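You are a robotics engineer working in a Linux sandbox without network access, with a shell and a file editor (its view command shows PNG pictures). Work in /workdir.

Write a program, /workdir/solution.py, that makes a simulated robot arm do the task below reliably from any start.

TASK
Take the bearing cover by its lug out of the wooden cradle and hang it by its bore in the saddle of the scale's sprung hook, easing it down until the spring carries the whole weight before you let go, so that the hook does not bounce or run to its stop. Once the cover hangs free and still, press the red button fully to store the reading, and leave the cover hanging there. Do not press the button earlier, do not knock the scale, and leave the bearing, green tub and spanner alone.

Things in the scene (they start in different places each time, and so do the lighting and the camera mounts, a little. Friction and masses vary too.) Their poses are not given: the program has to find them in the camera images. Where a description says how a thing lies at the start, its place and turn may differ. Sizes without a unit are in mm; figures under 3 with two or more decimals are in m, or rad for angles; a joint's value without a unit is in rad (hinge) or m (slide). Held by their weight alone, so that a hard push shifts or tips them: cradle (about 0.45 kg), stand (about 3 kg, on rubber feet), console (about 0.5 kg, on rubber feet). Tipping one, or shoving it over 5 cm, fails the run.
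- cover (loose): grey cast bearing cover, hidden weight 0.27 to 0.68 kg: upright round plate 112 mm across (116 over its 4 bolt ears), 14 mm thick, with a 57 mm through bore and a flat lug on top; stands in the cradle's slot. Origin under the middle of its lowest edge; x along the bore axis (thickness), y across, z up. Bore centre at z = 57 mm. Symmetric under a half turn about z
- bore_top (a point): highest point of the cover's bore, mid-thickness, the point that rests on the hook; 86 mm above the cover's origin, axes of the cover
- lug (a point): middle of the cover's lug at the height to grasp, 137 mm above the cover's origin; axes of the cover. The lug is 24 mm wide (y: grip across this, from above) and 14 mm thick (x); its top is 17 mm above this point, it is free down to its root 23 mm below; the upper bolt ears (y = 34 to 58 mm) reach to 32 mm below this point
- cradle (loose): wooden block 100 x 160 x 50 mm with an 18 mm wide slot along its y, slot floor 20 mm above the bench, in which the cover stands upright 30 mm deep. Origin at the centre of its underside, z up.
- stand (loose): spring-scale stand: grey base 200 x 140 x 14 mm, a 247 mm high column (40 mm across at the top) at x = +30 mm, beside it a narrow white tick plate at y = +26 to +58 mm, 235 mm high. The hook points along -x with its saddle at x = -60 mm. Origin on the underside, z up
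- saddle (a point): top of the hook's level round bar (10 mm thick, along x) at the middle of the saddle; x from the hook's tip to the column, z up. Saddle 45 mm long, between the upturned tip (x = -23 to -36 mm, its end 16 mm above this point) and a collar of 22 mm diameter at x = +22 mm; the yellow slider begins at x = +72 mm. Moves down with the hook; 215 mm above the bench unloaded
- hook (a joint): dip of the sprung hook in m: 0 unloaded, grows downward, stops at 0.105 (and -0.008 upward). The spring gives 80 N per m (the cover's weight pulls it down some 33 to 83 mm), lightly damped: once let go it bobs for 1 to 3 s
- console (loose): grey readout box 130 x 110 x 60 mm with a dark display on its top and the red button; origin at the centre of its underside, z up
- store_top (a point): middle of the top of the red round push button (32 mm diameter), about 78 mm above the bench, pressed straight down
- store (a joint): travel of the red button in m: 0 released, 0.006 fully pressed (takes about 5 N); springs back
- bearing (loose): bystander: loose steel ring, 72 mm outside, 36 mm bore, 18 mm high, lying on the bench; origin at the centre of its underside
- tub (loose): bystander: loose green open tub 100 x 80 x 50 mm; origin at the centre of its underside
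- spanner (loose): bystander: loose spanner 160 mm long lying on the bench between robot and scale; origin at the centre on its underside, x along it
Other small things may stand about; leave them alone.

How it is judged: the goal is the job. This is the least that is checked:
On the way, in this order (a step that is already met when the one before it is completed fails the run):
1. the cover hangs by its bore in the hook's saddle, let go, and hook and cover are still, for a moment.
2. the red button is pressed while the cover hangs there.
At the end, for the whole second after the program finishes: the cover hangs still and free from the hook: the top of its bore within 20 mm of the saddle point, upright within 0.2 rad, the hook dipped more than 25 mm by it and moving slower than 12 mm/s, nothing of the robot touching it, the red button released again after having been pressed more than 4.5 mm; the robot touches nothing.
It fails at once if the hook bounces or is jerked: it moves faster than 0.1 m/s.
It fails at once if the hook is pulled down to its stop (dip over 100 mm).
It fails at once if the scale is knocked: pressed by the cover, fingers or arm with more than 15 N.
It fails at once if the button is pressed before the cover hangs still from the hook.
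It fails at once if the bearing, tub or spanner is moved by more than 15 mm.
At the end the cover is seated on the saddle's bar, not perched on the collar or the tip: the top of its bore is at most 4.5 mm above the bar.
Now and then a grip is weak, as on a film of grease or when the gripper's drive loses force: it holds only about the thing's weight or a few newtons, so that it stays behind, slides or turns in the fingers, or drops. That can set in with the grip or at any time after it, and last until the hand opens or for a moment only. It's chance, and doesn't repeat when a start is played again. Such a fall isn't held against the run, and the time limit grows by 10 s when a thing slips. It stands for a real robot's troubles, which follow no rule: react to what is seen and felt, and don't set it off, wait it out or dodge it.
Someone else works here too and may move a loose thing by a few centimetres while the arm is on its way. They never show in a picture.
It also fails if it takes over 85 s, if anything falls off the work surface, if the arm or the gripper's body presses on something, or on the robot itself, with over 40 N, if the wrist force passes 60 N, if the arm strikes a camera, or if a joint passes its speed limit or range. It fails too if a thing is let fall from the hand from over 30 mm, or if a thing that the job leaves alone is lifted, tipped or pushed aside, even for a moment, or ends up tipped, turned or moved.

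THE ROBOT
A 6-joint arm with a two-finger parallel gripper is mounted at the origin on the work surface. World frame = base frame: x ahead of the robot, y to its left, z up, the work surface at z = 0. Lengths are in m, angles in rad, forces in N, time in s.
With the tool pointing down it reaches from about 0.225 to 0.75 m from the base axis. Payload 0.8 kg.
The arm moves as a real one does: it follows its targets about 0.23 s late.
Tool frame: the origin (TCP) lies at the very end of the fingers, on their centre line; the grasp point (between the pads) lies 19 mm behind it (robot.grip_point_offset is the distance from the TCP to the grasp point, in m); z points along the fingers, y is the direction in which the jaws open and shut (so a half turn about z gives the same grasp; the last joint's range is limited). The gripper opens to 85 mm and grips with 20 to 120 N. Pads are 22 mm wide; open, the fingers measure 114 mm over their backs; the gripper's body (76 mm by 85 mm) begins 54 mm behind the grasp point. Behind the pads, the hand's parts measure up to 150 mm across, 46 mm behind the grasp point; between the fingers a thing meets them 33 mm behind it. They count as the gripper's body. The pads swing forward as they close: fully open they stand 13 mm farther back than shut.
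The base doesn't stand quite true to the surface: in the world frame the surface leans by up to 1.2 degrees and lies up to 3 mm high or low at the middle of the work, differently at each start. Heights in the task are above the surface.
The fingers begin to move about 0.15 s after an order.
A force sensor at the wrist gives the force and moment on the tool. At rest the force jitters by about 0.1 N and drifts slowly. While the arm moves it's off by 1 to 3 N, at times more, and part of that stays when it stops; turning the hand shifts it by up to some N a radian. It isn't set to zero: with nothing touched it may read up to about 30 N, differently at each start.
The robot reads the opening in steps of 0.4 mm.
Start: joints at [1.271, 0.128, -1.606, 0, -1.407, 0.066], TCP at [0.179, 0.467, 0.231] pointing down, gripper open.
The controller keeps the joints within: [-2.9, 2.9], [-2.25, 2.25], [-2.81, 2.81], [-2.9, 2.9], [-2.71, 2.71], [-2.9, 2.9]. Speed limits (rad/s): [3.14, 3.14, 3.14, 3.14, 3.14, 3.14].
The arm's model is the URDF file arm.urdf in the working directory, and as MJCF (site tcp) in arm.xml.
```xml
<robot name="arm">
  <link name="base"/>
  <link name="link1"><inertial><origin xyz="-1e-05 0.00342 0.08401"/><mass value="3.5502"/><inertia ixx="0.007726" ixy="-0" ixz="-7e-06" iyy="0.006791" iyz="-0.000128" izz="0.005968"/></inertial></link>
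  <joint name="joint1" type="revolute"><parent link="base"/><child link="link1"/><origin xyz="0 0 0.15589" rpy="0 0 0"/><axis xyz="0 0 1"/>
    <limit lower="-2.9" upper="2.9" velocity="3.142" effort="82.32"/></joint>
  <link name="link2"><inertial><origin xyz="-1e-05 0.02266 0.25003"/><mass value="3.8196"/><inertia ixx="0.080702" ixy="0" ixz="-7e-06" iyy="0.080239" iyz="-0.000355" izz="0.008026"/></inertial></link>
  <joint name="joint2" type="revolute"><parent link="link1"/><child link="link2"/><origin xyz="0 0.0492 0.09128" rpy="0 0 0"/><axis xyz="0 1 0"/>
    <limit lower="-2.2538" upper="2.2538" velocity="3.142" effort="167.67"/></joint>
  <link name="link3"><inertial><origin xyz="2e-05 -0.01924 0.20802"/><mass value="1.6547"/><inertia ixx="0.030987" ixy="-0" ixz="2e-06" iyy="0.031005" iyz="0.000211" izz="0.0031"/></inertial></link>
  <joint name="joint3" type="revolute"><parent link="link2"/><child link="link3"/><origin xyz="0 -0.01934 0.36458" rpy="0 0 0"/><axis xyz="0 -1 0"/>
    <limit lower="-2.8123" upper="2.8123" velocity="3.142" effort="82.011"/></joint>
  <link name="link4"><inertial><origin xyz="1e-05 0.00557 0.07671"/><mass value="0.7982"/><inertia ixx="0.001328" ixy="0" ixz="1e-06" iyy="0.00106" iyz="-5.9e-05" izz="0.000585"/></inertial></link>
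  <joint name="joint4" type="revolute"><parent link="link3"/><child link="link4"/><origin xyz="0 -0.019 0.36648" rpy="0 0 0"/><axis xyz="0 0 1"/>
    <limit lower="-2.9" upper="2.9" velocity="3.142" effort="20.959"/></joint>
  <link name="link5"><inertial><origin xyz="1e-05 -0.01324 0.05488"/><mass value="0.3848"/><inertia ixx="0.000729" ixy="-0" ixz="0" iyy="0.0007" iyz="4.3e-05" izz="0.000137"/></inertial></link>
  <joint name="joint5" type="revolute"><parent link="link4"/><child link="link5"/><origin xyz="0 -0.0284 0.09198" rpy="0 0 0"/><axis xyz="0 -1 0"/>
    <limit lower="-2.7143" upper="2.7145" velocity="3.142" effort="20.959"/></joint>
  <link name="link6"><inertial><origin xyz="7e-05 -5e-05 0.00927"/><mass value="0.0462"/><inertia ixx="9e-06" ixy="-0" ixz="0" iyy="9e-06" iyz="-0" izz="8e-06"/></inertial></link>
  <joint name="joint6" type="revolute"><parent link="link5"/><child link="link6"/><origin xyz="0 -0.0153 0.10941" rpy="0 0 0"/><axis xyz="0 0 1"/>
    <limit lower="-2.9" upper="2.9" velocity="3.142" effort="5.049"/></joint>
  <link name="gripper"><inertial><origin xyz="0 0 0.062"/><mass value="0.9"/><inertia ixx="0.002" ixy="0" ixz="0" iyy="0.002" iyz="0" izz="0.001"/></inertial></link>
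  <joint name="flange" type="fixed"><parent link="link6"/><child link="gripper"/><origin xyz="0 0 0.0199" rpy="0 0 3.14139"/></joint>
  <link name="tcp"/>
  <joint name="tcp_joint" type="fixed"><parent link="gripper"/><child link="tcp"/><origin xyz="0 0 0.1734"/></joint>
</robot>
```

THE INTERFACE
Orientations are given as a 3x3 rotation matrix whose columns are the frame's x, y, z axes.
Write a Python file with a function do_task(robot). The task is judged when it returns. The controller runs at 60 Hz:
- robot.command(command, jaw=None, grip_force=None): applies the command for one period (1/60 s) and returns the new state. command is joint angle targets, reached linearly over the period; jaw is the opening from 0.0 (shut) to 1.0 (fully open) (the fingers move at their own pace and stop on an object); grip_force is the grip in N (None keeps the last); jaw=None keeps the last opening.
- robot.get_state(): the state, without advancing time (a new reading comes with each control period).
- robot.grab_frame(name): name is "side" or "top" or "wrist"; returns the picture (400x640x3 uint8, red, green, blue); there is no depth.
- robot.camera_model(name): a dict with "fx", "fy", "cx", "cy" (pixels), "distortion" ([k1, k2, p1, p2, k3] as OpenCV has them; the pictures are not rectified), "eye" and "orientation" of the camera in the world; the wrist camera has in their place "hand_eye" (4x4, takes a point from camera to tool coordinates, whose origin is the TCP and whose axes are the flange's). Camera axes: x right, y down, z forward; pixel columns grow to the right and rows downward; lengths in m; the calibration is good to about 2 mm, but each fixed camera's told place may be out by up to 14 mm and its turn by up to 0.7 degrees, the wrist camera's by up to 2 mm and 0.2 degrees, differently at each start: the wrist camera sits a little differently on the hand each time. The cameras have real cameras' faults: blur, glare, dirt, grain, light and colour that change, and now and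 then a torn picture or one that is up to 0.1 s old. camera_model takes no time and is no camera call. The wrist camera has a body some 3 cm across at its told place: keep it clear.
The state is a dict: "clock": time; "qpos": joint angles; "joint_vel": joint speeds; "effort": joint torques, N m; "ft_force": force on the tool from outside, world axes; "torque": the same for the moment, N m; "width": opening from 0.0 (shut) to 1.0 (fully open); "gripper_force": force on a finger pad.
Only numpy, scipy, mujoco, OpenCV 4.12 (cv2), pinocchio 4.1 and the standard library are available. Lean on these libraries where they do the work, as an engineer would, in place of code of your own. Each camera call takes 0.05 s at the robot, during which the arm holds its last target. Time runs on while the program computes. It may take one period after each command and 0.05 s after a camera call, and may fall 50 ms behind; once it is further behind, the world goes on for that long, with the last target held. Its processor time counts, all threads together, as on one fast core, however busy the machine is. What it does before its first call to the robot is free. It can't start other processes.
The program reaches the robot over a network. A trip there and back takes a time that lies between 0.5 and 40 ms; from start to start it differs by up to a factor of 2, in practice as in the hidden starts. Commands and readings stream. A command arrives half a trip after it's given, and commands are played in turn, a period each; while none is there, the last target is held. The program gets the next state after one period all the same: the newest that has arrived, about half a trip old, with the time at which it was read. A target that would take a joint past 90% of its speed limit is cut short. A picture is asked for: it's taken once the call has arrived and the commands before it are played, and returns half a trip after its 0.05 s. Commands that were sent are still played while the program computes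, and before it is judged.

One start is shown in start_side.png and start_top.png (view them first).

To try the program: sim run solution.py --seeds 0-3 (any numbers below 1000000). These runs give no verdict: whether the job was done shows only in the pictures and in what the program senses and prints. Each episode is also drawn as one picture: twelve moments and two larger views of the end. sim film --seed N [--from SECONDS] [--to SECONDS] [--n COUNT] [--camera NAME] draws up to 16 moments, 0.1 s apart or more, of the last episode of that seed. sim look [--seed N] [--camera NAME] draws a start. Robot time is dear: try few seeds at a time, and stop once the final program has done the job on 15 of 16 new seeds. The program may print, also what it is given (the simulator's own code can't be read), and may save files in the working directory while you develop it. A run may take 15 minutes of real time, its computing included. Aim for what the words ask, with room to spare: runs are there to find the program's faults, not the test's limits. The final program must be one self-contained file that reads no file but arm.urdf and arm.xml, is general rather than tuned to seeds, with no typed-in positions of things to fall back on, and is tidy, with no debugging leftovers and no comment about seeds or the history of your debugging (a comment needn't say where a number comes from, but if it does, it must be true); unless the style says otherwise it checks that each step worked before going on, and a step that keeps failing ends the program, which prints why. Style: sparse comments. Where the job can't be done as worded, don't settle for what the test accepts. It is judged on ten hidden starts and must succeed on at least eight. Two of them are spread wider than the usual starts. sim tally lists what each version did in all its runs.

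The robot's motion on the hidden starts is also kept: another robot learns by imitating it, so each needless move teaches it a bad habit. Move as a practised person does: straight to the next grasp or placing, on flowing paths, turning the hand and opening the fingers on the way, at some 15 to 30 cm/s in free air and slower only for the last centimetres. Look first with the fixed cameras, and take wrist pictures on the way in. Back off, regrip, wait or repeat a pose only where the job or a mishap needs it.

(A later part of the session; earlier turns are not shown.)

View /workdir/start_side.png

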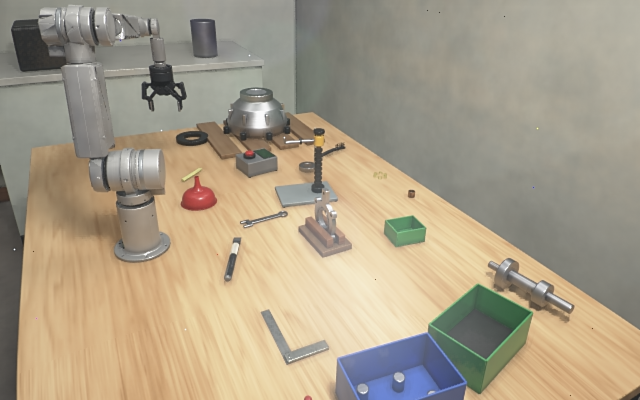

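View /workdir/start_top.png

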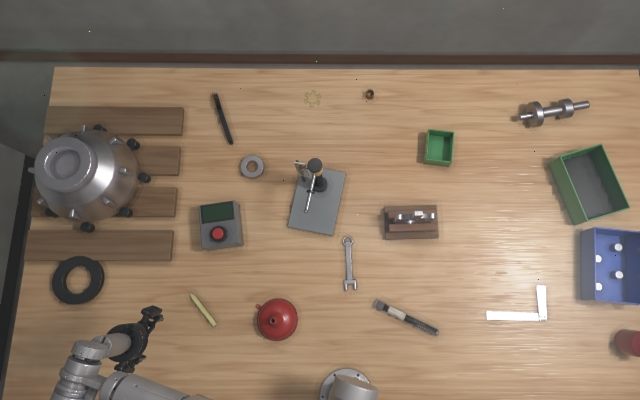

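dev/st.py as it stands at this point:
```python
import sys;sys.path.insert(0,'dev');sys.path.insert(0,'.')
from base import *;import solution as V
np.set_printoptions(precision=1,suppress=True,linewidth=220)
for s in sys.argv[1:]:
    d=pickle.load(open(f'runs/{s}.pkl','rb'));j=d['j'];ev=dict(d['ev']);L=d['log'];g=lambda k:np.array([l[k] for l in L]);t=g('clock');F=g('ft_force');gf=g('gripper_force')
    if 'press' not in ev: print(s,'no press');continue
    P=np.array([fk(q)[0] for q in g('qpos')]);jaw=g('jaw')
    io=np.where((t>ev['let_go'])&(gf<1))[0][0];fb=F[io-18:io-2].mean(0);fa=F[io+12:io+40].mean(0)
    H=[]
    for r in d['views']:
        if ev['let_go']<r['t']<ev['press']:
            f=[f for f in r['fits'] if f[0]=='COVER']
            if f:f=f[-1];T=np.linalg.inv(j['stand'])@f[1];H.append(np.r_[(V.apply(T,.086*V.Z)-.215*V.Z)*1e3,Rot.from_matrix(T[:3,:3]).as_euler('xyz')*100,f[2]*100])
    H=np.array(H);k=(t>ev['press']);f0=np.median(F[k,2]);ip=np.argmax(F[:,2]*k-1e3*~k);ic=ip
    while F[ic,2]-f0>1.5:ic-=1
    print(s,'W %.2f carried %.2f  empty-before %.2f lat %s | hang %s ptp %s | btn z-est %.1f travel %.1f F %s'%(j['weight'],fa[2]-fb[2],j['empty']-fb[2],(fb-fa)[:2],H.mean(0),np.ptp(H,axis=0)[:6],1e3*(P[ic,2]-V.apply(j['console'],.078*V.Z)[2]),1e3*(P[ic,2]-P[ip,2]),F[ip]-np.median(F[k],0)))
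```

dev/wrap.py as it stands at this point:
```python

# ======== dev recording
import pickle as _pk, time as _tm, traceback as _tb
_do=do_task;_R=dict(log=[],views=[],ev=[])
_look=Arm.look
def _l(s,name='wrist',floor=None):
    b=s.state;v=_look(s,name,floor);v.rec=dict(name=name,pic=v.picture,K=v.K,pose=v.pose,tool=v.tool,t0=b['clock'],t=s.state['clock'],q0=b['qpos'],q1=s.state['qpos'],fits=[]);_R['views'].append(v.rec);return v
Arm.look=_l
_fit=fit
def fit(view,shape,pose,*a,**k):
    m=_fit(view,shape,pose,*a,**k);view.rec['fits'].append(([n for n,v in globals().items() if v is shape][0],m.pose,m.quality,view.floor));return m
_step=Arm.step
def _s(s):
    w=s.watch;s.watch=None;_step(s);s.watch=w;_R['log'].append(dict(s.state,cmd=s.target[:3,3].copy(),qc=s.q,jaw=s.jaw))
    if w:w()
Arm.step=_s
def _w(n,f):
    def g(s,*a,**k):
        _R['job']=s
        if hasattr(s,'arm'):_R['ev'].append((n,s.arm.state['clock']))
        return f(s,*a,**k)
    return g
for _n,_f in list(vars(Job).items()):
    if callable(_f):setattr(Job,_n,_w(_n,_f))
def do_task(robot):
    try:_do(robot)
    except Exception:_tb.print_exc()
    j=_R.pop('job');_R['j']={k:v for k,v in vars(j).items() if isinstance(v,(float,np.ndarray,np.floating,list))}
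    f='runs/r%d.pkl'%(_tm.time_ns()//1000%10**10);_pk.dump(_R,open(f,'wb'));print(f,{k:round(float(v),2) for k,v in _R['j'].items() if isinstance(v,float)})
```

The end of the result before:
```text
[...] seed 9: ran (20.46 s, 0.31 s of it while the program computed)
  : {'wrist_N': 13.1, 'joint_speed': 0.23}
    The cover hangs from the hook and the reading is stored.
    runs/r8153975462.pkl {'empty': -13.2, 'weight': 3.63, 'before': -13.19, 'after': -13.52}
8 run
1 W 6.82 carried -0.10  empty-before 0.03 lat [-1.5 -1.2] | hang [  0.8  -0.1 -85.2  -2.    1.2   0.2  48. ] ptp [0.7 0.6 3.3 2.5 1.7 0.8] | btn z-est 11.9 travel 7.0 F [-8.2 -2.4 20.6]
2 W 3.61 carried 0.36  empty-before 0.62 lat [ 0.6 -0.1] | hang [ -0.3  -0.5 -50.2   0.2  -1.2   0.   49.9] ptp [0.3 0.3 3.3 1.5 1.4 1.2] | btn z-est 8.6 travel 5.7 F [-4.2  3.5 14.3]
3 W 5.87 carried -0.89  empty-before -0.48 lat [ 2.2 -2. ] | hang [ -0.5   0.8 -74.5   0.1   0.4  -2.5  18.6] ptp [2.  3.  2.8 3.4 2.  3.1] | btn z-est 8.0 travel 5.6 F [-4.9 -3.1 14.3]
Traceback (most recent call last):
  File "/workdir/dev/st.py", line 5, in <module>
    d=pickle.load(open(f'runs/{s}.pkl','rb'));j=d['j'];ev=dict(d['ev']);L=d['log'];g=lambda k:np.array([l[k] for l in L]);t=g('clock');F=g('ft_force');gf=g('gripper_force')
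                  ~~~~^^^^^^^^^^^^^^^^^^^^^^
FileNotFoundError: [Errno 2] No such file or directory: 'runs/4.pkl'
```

```bash
cd /workdir; sed -i 's/except Exception:_tb.print_exc()/except BaseException:_tb.print_exc()/' dev/wrap.py; python dev/st.py 5 7 8 9; python dev/show.py 6 0 4|cut -c1-250; cp m2.png m3.png; python dev/show.py 3 | cut -c1-250
```

View /workdir/m3.png

View /workdir/m2.png

View /workdir/m.png

```text
5 W 2.81 carried 0.05  empty-before 0.00 lat [0.9 0.3] | hang [  0.1   0.2 -37.9   2.9  -2.9  -0.4  50.8] ptp [0.7 0.2 2.3 2.8 3.7 0.8] | btn z-est 12.0 travel 6.9 F [-6.  -0.3 18.9]
7 W 4.99 carried -0.88  empty-before -0.68 lat [0.4 2. ] | hang [ -3.8  -1.4 -72.3  -2.1   1.2   0.5  21.7] ptp [ 3.7  2.  10.   4.2  1.4  4. ] | btn z-est 9.5 travel 5.7 F [-4.1 -5.6 17.7]
8 W 4.58 carried -0.45  empty-before -0.44 lat [-0.1  2.3] | hang [  0.4   0.2 -53.3   1.3  -1.4  -1.4  47.9] ptp [1.  2.3 6.1 4.2 3.7 3.6] | btn z-est 12.5 travel 6.7 F [-17.1   6.7  45.6]
9 W 3.63 carried -0.28  empty-before 0.06 lat [-0.7 -1. ] | hang [ -0.2  -1.2 -46.1   1.8  -0.8  -0.7  52.5] ptp [0.4 0.3 3.  3.6 1.1 0.3] | btn z-est 5.6 travel 6.1 F [-4.1 -2.4 12.1]
take_cover@0.1 reach_cover@0.1 see_cover@1.6 see_cover@1.9 see_cover@2.1 see_cover@2.3 see_cover@2.5 see_cover@2.7 see_cover@2.9 see_cover@3.1 see_cover@3.4 see_cover@3.6 see_cover@3.8 see_cover@4.0 take_cover@4.2 reach_cover@4.2 see_cover@4.2 see_co
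0.06 top | CONSOLE q0.68 [ 0.3795 -0.2202  0.078 ] [0.    0.    0.098] | STAND q0.60 [0.5214 0.105  0.2151] [-0.     0.    -0.205] | CRADLE q0.55 [0.4984 0.3617 0.0001] [ 0.     0.    -0.124]
1.70 wrist | CRADLE q0.24 [0.5069 0.3683 0.0039] [ 0.001 -0.003 -0.147]
1.92 wrist | CRADLE q0.21 [ 0.5096  0.3734 -0.0008] [-0.001  0.007 -0.189]
2.12 wrist | CRADLE q0.32 [0.5037 0.3665 0.0046] [ 0.003  0.005 -0.127]
2.34 wrist | CRADLE q0.24 [ 0.4995  0.3624 -0.0059] [ 0.005 -0.003 -0.127]
2.56 wrist | CRADLE q0.32 [0.5037 0.3664 0.004 ] [ 0.004  0.005 -0.125]
2.77 wrist | CRADLE q0.31 [0.5032 0.3659 0.0022] [ 0.001  0.003 -0.126]
2.98 wrist | CRADLE q0.30 [0.5037 0.3665 0.0044] [ 0.005  0.005 -0.126]
3.20 wrist | CRADLE q0.24 [0.5041 0.371  0.0035] [-0.003 -0.002 -0.13 ]
3.42 wrist | CRADLE q0.31 [0.5039 0.3664 0.0044] [ 0.005  0.004 -0.128]
3.62 wrist | CRADLE q0.30 [0.5038 0.3664 0.0045] [ 0.006  0.005 -0.127]
3.84 wrist | CRADLE q0.31 [0.5038 0.3664 0.0044] [ 0.005  0.004 -0.126]
take_cover@0.1 reach_cover@0.1 see_cover@3.1 see_cover@3.8 thread@6.2 see_hook@7.9 see_hook@8.0 see_hook@8.2 see_hook@9.1 ease_down@9.2 let_go@12.5 press@14.4
0.06 top | CONSOLE q0.65 [0.4865 0.3018 0.0779] [-0.     0.    -0.458] | STAND q0.57 [0.631  0.0498 0.215 ] [0.    0.    0.047] | CRADLE q0.57 [ 0.3857 -0.2507  0.    ] [-0.   -0.   -0.12]
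3.20 wrist | CRADLE q0.38 [ 0.3892 -0.2405 -0.0067] [-0.    -0.015 -0.115] | COVER q0.48 [ 0.3859 -0.2413  0.1486] [ 0.002 -0.008 -0.122] hand [20.6 69.9 81.1]
3.88 wrist | CRADLE q0.43 [ 0.3897 -0.2401 -0.0075] [ 0.009 -0.023 -0.119] | COVER q0.52 [ 0.3852 -0.2413  0.1489] [ 0.01  -0.033 -0.12 ] hand [-1.1  0.9 27.9]
5.83 top | STAND q0.57 [0.6312 0.0497 0.2149] [0.    0.    0.051]
6.20 wrist | COVER q0.51 [ 0.384  -0.2411  0.1577] [ 0.002 -0.036 -0.116] hand [ -1.2   0.  -15.1]
7.92 wrist | COVER q0.54 [ 0.4817 -0.031   0.2995] [-0.004  0.002  0.008] hand [ -0.5  -0.1 -15.7] | STAND q0.46 [0.63   0.0523 0.2197] [-0.003  0.004  0.07 ]
8.11 wrist | COVER q0.54 [0.5022 0.0077 0.2998] [-0.005  0.008  0.031] hand [ -0.4  -0.1 -15.9] | STAND q0.50 [0.631  0.0555 0.2242] [0.002 0.002 0.071]
8.29 wrist | COVER q0.53 [0.5204 0.0329 0.3004] [-0.004  0.011  0.049] hand [ -0.4  -0.1 -15.8] | STAND q0.56 [0.6322 0.0556 0.2241] [0.003 0.003 0.071]
9.21 wrist | COVER q0.54 [0.6142 0.0541 0.3084] [-0.     0.     0.071] hand [ -0.3  -0.2 -16. ] | STAND q0.45 [0.6355 0.0557 0.2255] [ 0.005 -0.004  0.063]
12.84 wrist | COVER q0.15 [0.6316 0.0579 0.2002] [ 0.005 -0.002  0.056] hand [ -0.2  -1.2 -15.1]
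12.94 wrist | COVER q0.16 [0.6314 0.0591 0.2   ] [-0.011 -0.005  0.062] hand [ -0.3  -2.2 -14.9]
13.04 wrist | COVER q0.17 [0.6312 0.0583 0.2   ] [-0.015  0.     0.06 ] hand [ -0.5  -1.3 -15. ]
13.13 wrist | COVER q0.15 [0.6309 0.0577 0.1996] [-0.003  0.006  0.048] hand [ -0.9  -0.7 -14.5]
13.23 wrist | COVER q0.18 [0.6307 0.0573 0.1994] [-0.009  0.011  0.039] hand [ -1.1  -0.3 -14.4]
13.33 wrist | COVER q0.17 [0.6311 0.0562 0.1998] [0.014 0.012 0.032] hand [ -0.8   0.7 -14.8]
13.43 wrist | COVER q0.17 [0.6315 0.0554 0.2002] [0.018 0.007 0.038] hand [ -0.4   1.6 -15.2]
13.53 wrist | COVER q0.15 [0.6317 0.0554 0.2006] [0.011 0.012 0.054] hand [ -0.1   1.6 -15.6]
13.63 wrist | COVER q0.14 [0.6315 0.0555 0.2002] [0.011 0.015 0.053] hand [ -0.4   1.5 -15.2]
13.73 wrist | COVER q0.21 [0.6314 0.056  0.2004] [0.004 0.004 0.05 ] hand [ -0.4   1.  -15.4]
13.82 wrist | COVER q0.21 [0.6322 0.0561 0.2009] [0.007 0.013 0.042] hand [  0.4   0.9 -15.9]
13.93 wrist | COVER q0.21 [0.6329 0.0551 0.2022] [0.016 0.012 0.039] hand [  1.    2.  -17.2]
14.03 wrist | COVER q0.23 [0.6326 0.0552 0.202 ] [0.006 0.008 0.038] hand [  0.7   1.8 -17. ]
14.12 wrist | COVER q0.23 [0.6321 0.0559 0.2014] [-0.002  0.005  0.043] hand [  0.3   1.1 -16.4]
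14.22 wrist | COVER q0.23 [0.6323 0.0557 0.2015] [0.003 0.012 0.039] hand [  0.5   1.3 -16.5]
14.32 wrist | COVER q0.22 [0.6323 0.0553 0.2019] [0.011 0.013 0.033] hand [  0.5   1.7 -16.9]
16.18 wrist | CONSOLE q0.56 [0.4858 0.3152 0.068 ] [ 0.    -0.001 -0.458]
16.38 wrist | CONSOLE q0.54 [0.4871 0.3129 0.0702] [ 0.003 -0.002 -0.467]
16.60 wrist | CONSOLE q0.59 [0.4875 0.3133 0.0718] [ 0.    -0.    -0.465]
```

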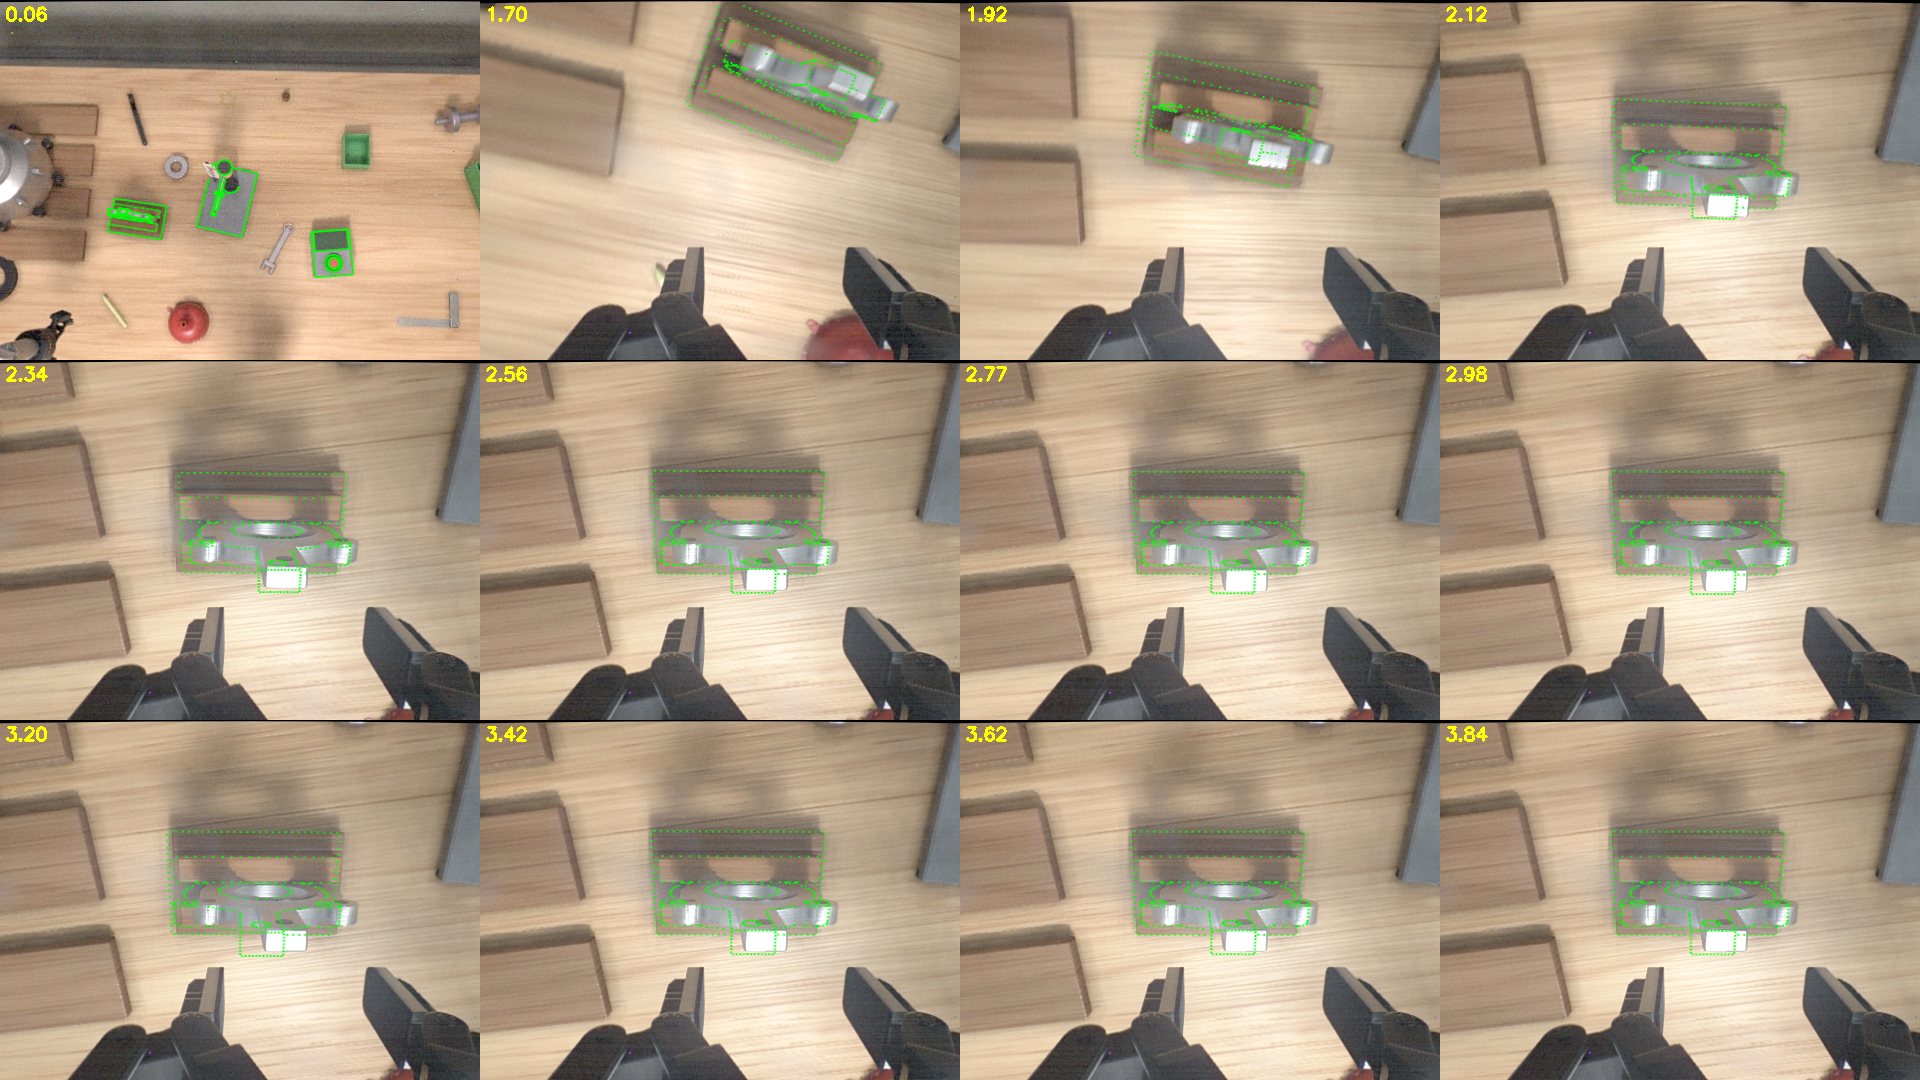

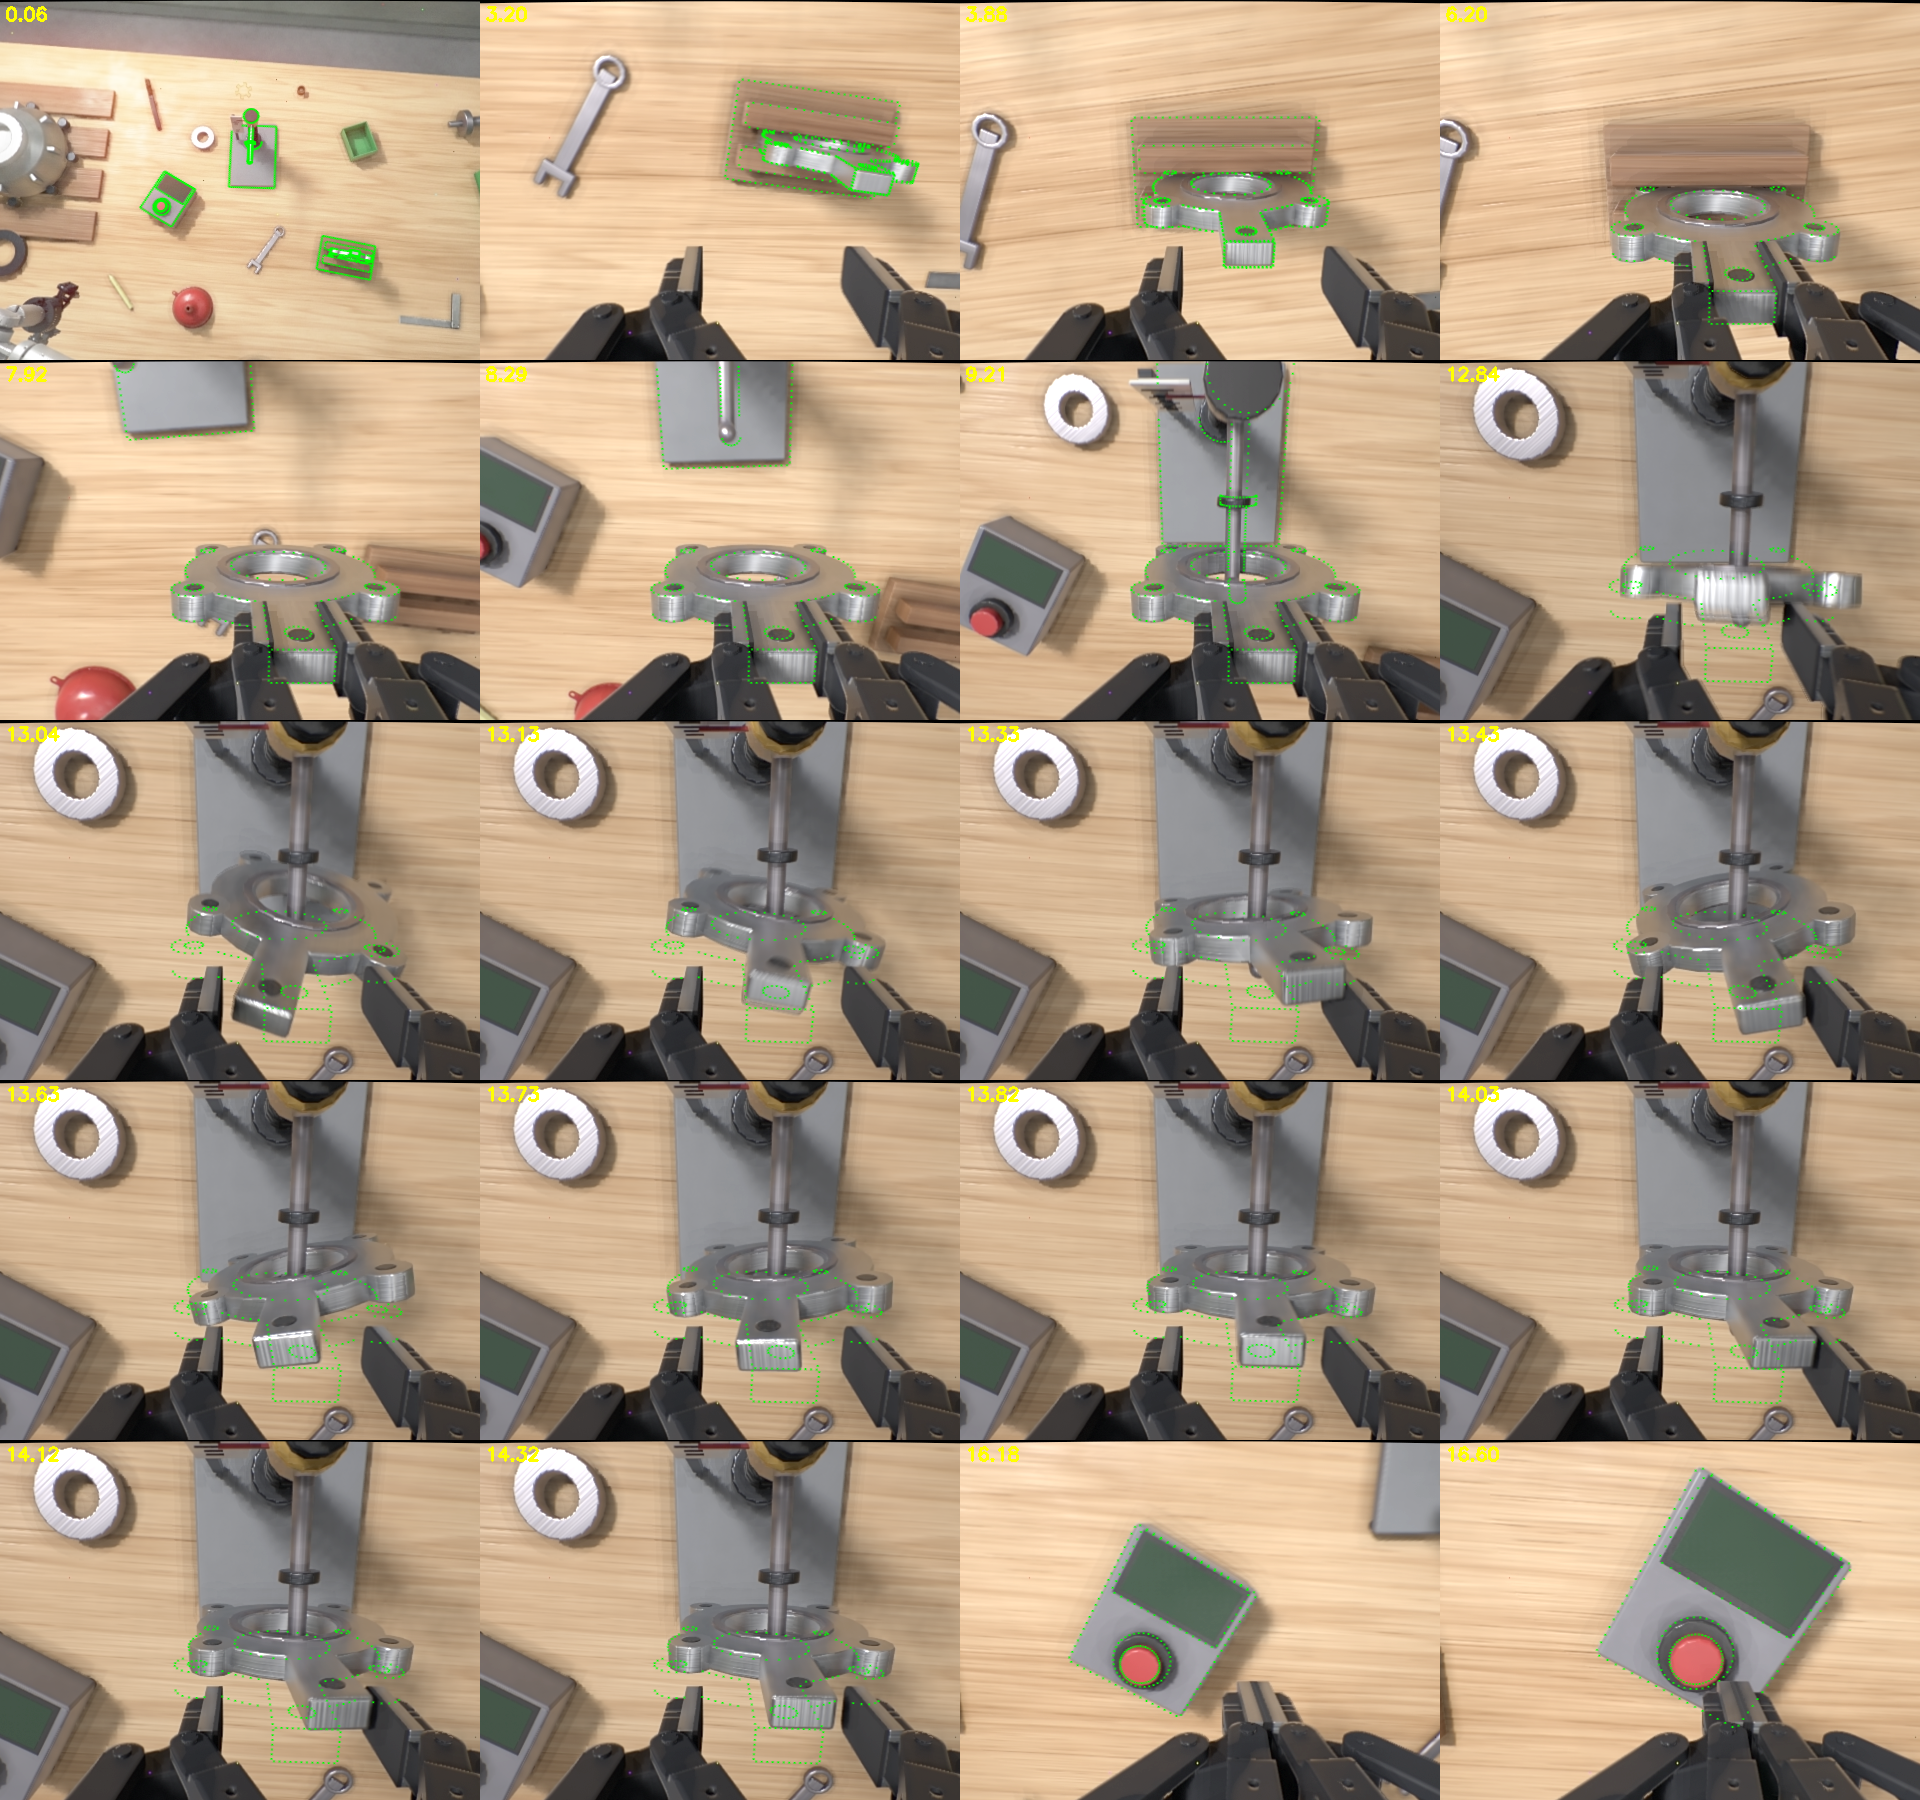

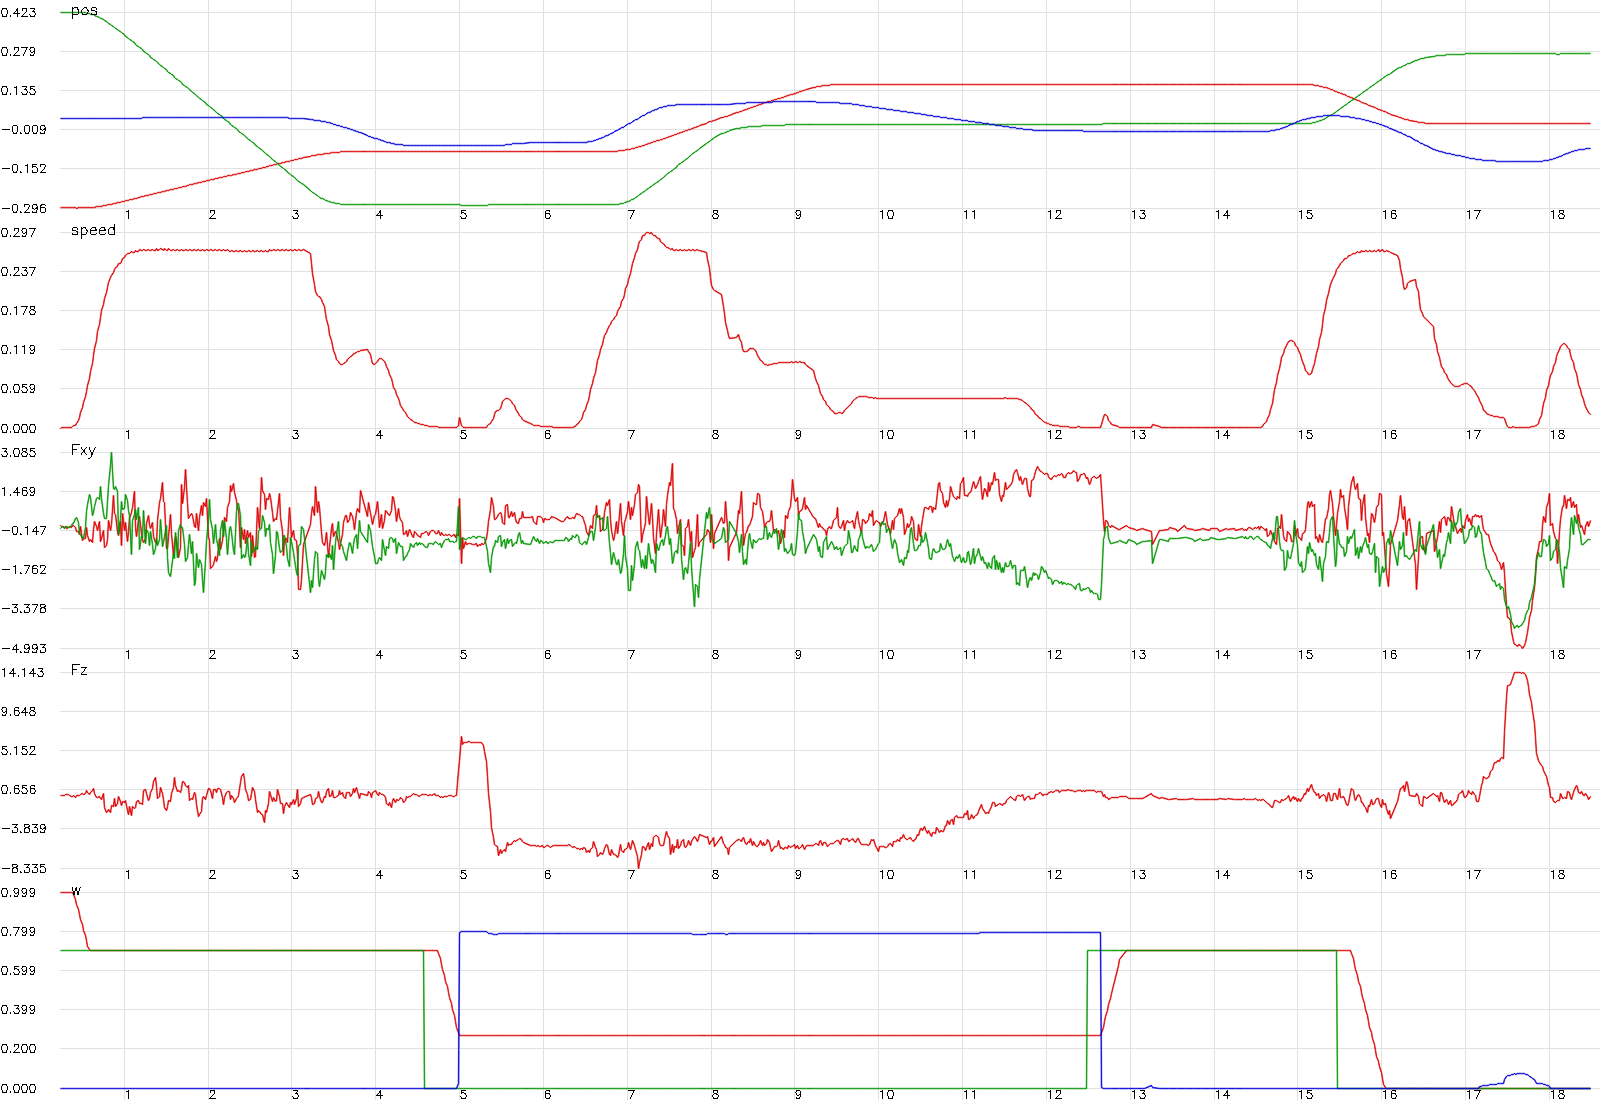

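```bash
cd /workdir; python dev/show.py 7 7 13.5| cut -c1-250
```

View /workdir/m2.png

View /workdir/m.png

```text
take_cover@0.1 reach_cover@0.1 see_cover@3.5 see_cover@4.2 thread@6.6 see_hook@8.4 see_hook@8.6 see_hook@8.8 see_hook@8.9 see_hook@9.1 see_hook@10.1 ease_down@10.1 let_go@13.1 press@15.0
8.47 wrist | COVER q0.49 [ 0.4222 -0.0626  0.3   ] [0.009 0.007 0.31 ] hand [ -0.3   0.6 -16.4] | STAND q0.49 [0.4939 0.0858 0.2175] [-0.002 -0.003  0.514]
8.65 wrist | COVER q0.48 [ 0.4094 -0.0218  0.3003] [0.01  0.009 0.421] hand [ -0.1   0.7 -16.8] | STAND q0.57 [0.4989 0.08   0.2212] [0.01  0.002 0.512]
8.83 wrist | COVER q0.49 [0.405  0.0085 0.3004] [0.01  0.009 0.495] hand [ -0.1   0.7 -16.8] | STAND q0.63 [0.4973 0.0816 0.2152] [ 0.003 -0.001  0.509]
9.02 wrist | COVER q0.48 [0.4158 0.0252 0.3018] [0.009 0.01  0.514] hand [ -0.    0.7 -17. ] | STAND q0.70 [0.4971 0.0804 0.2098] [ 0.009 -0.003  0.502]
9.20 wrist | COVER q0.47 [0.4292 0.0386 0.2988] [0.008 0.004 0.513] hand [ -0.    0.7 -16.8] | STAND q0.64 [0.4958 0.079  0.2078] [ 0.011 -0.007  0.505]
10.11 wrist | COVER q0.48 [0.4797 0.0689 0.2899] [ 0.011 -0.008  0.504] hand [  0.    0.7 -17. ] | STAND q0.53 [0.4945 0.0783 0.2097] [ 0.011 -0.005  0.502]
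```

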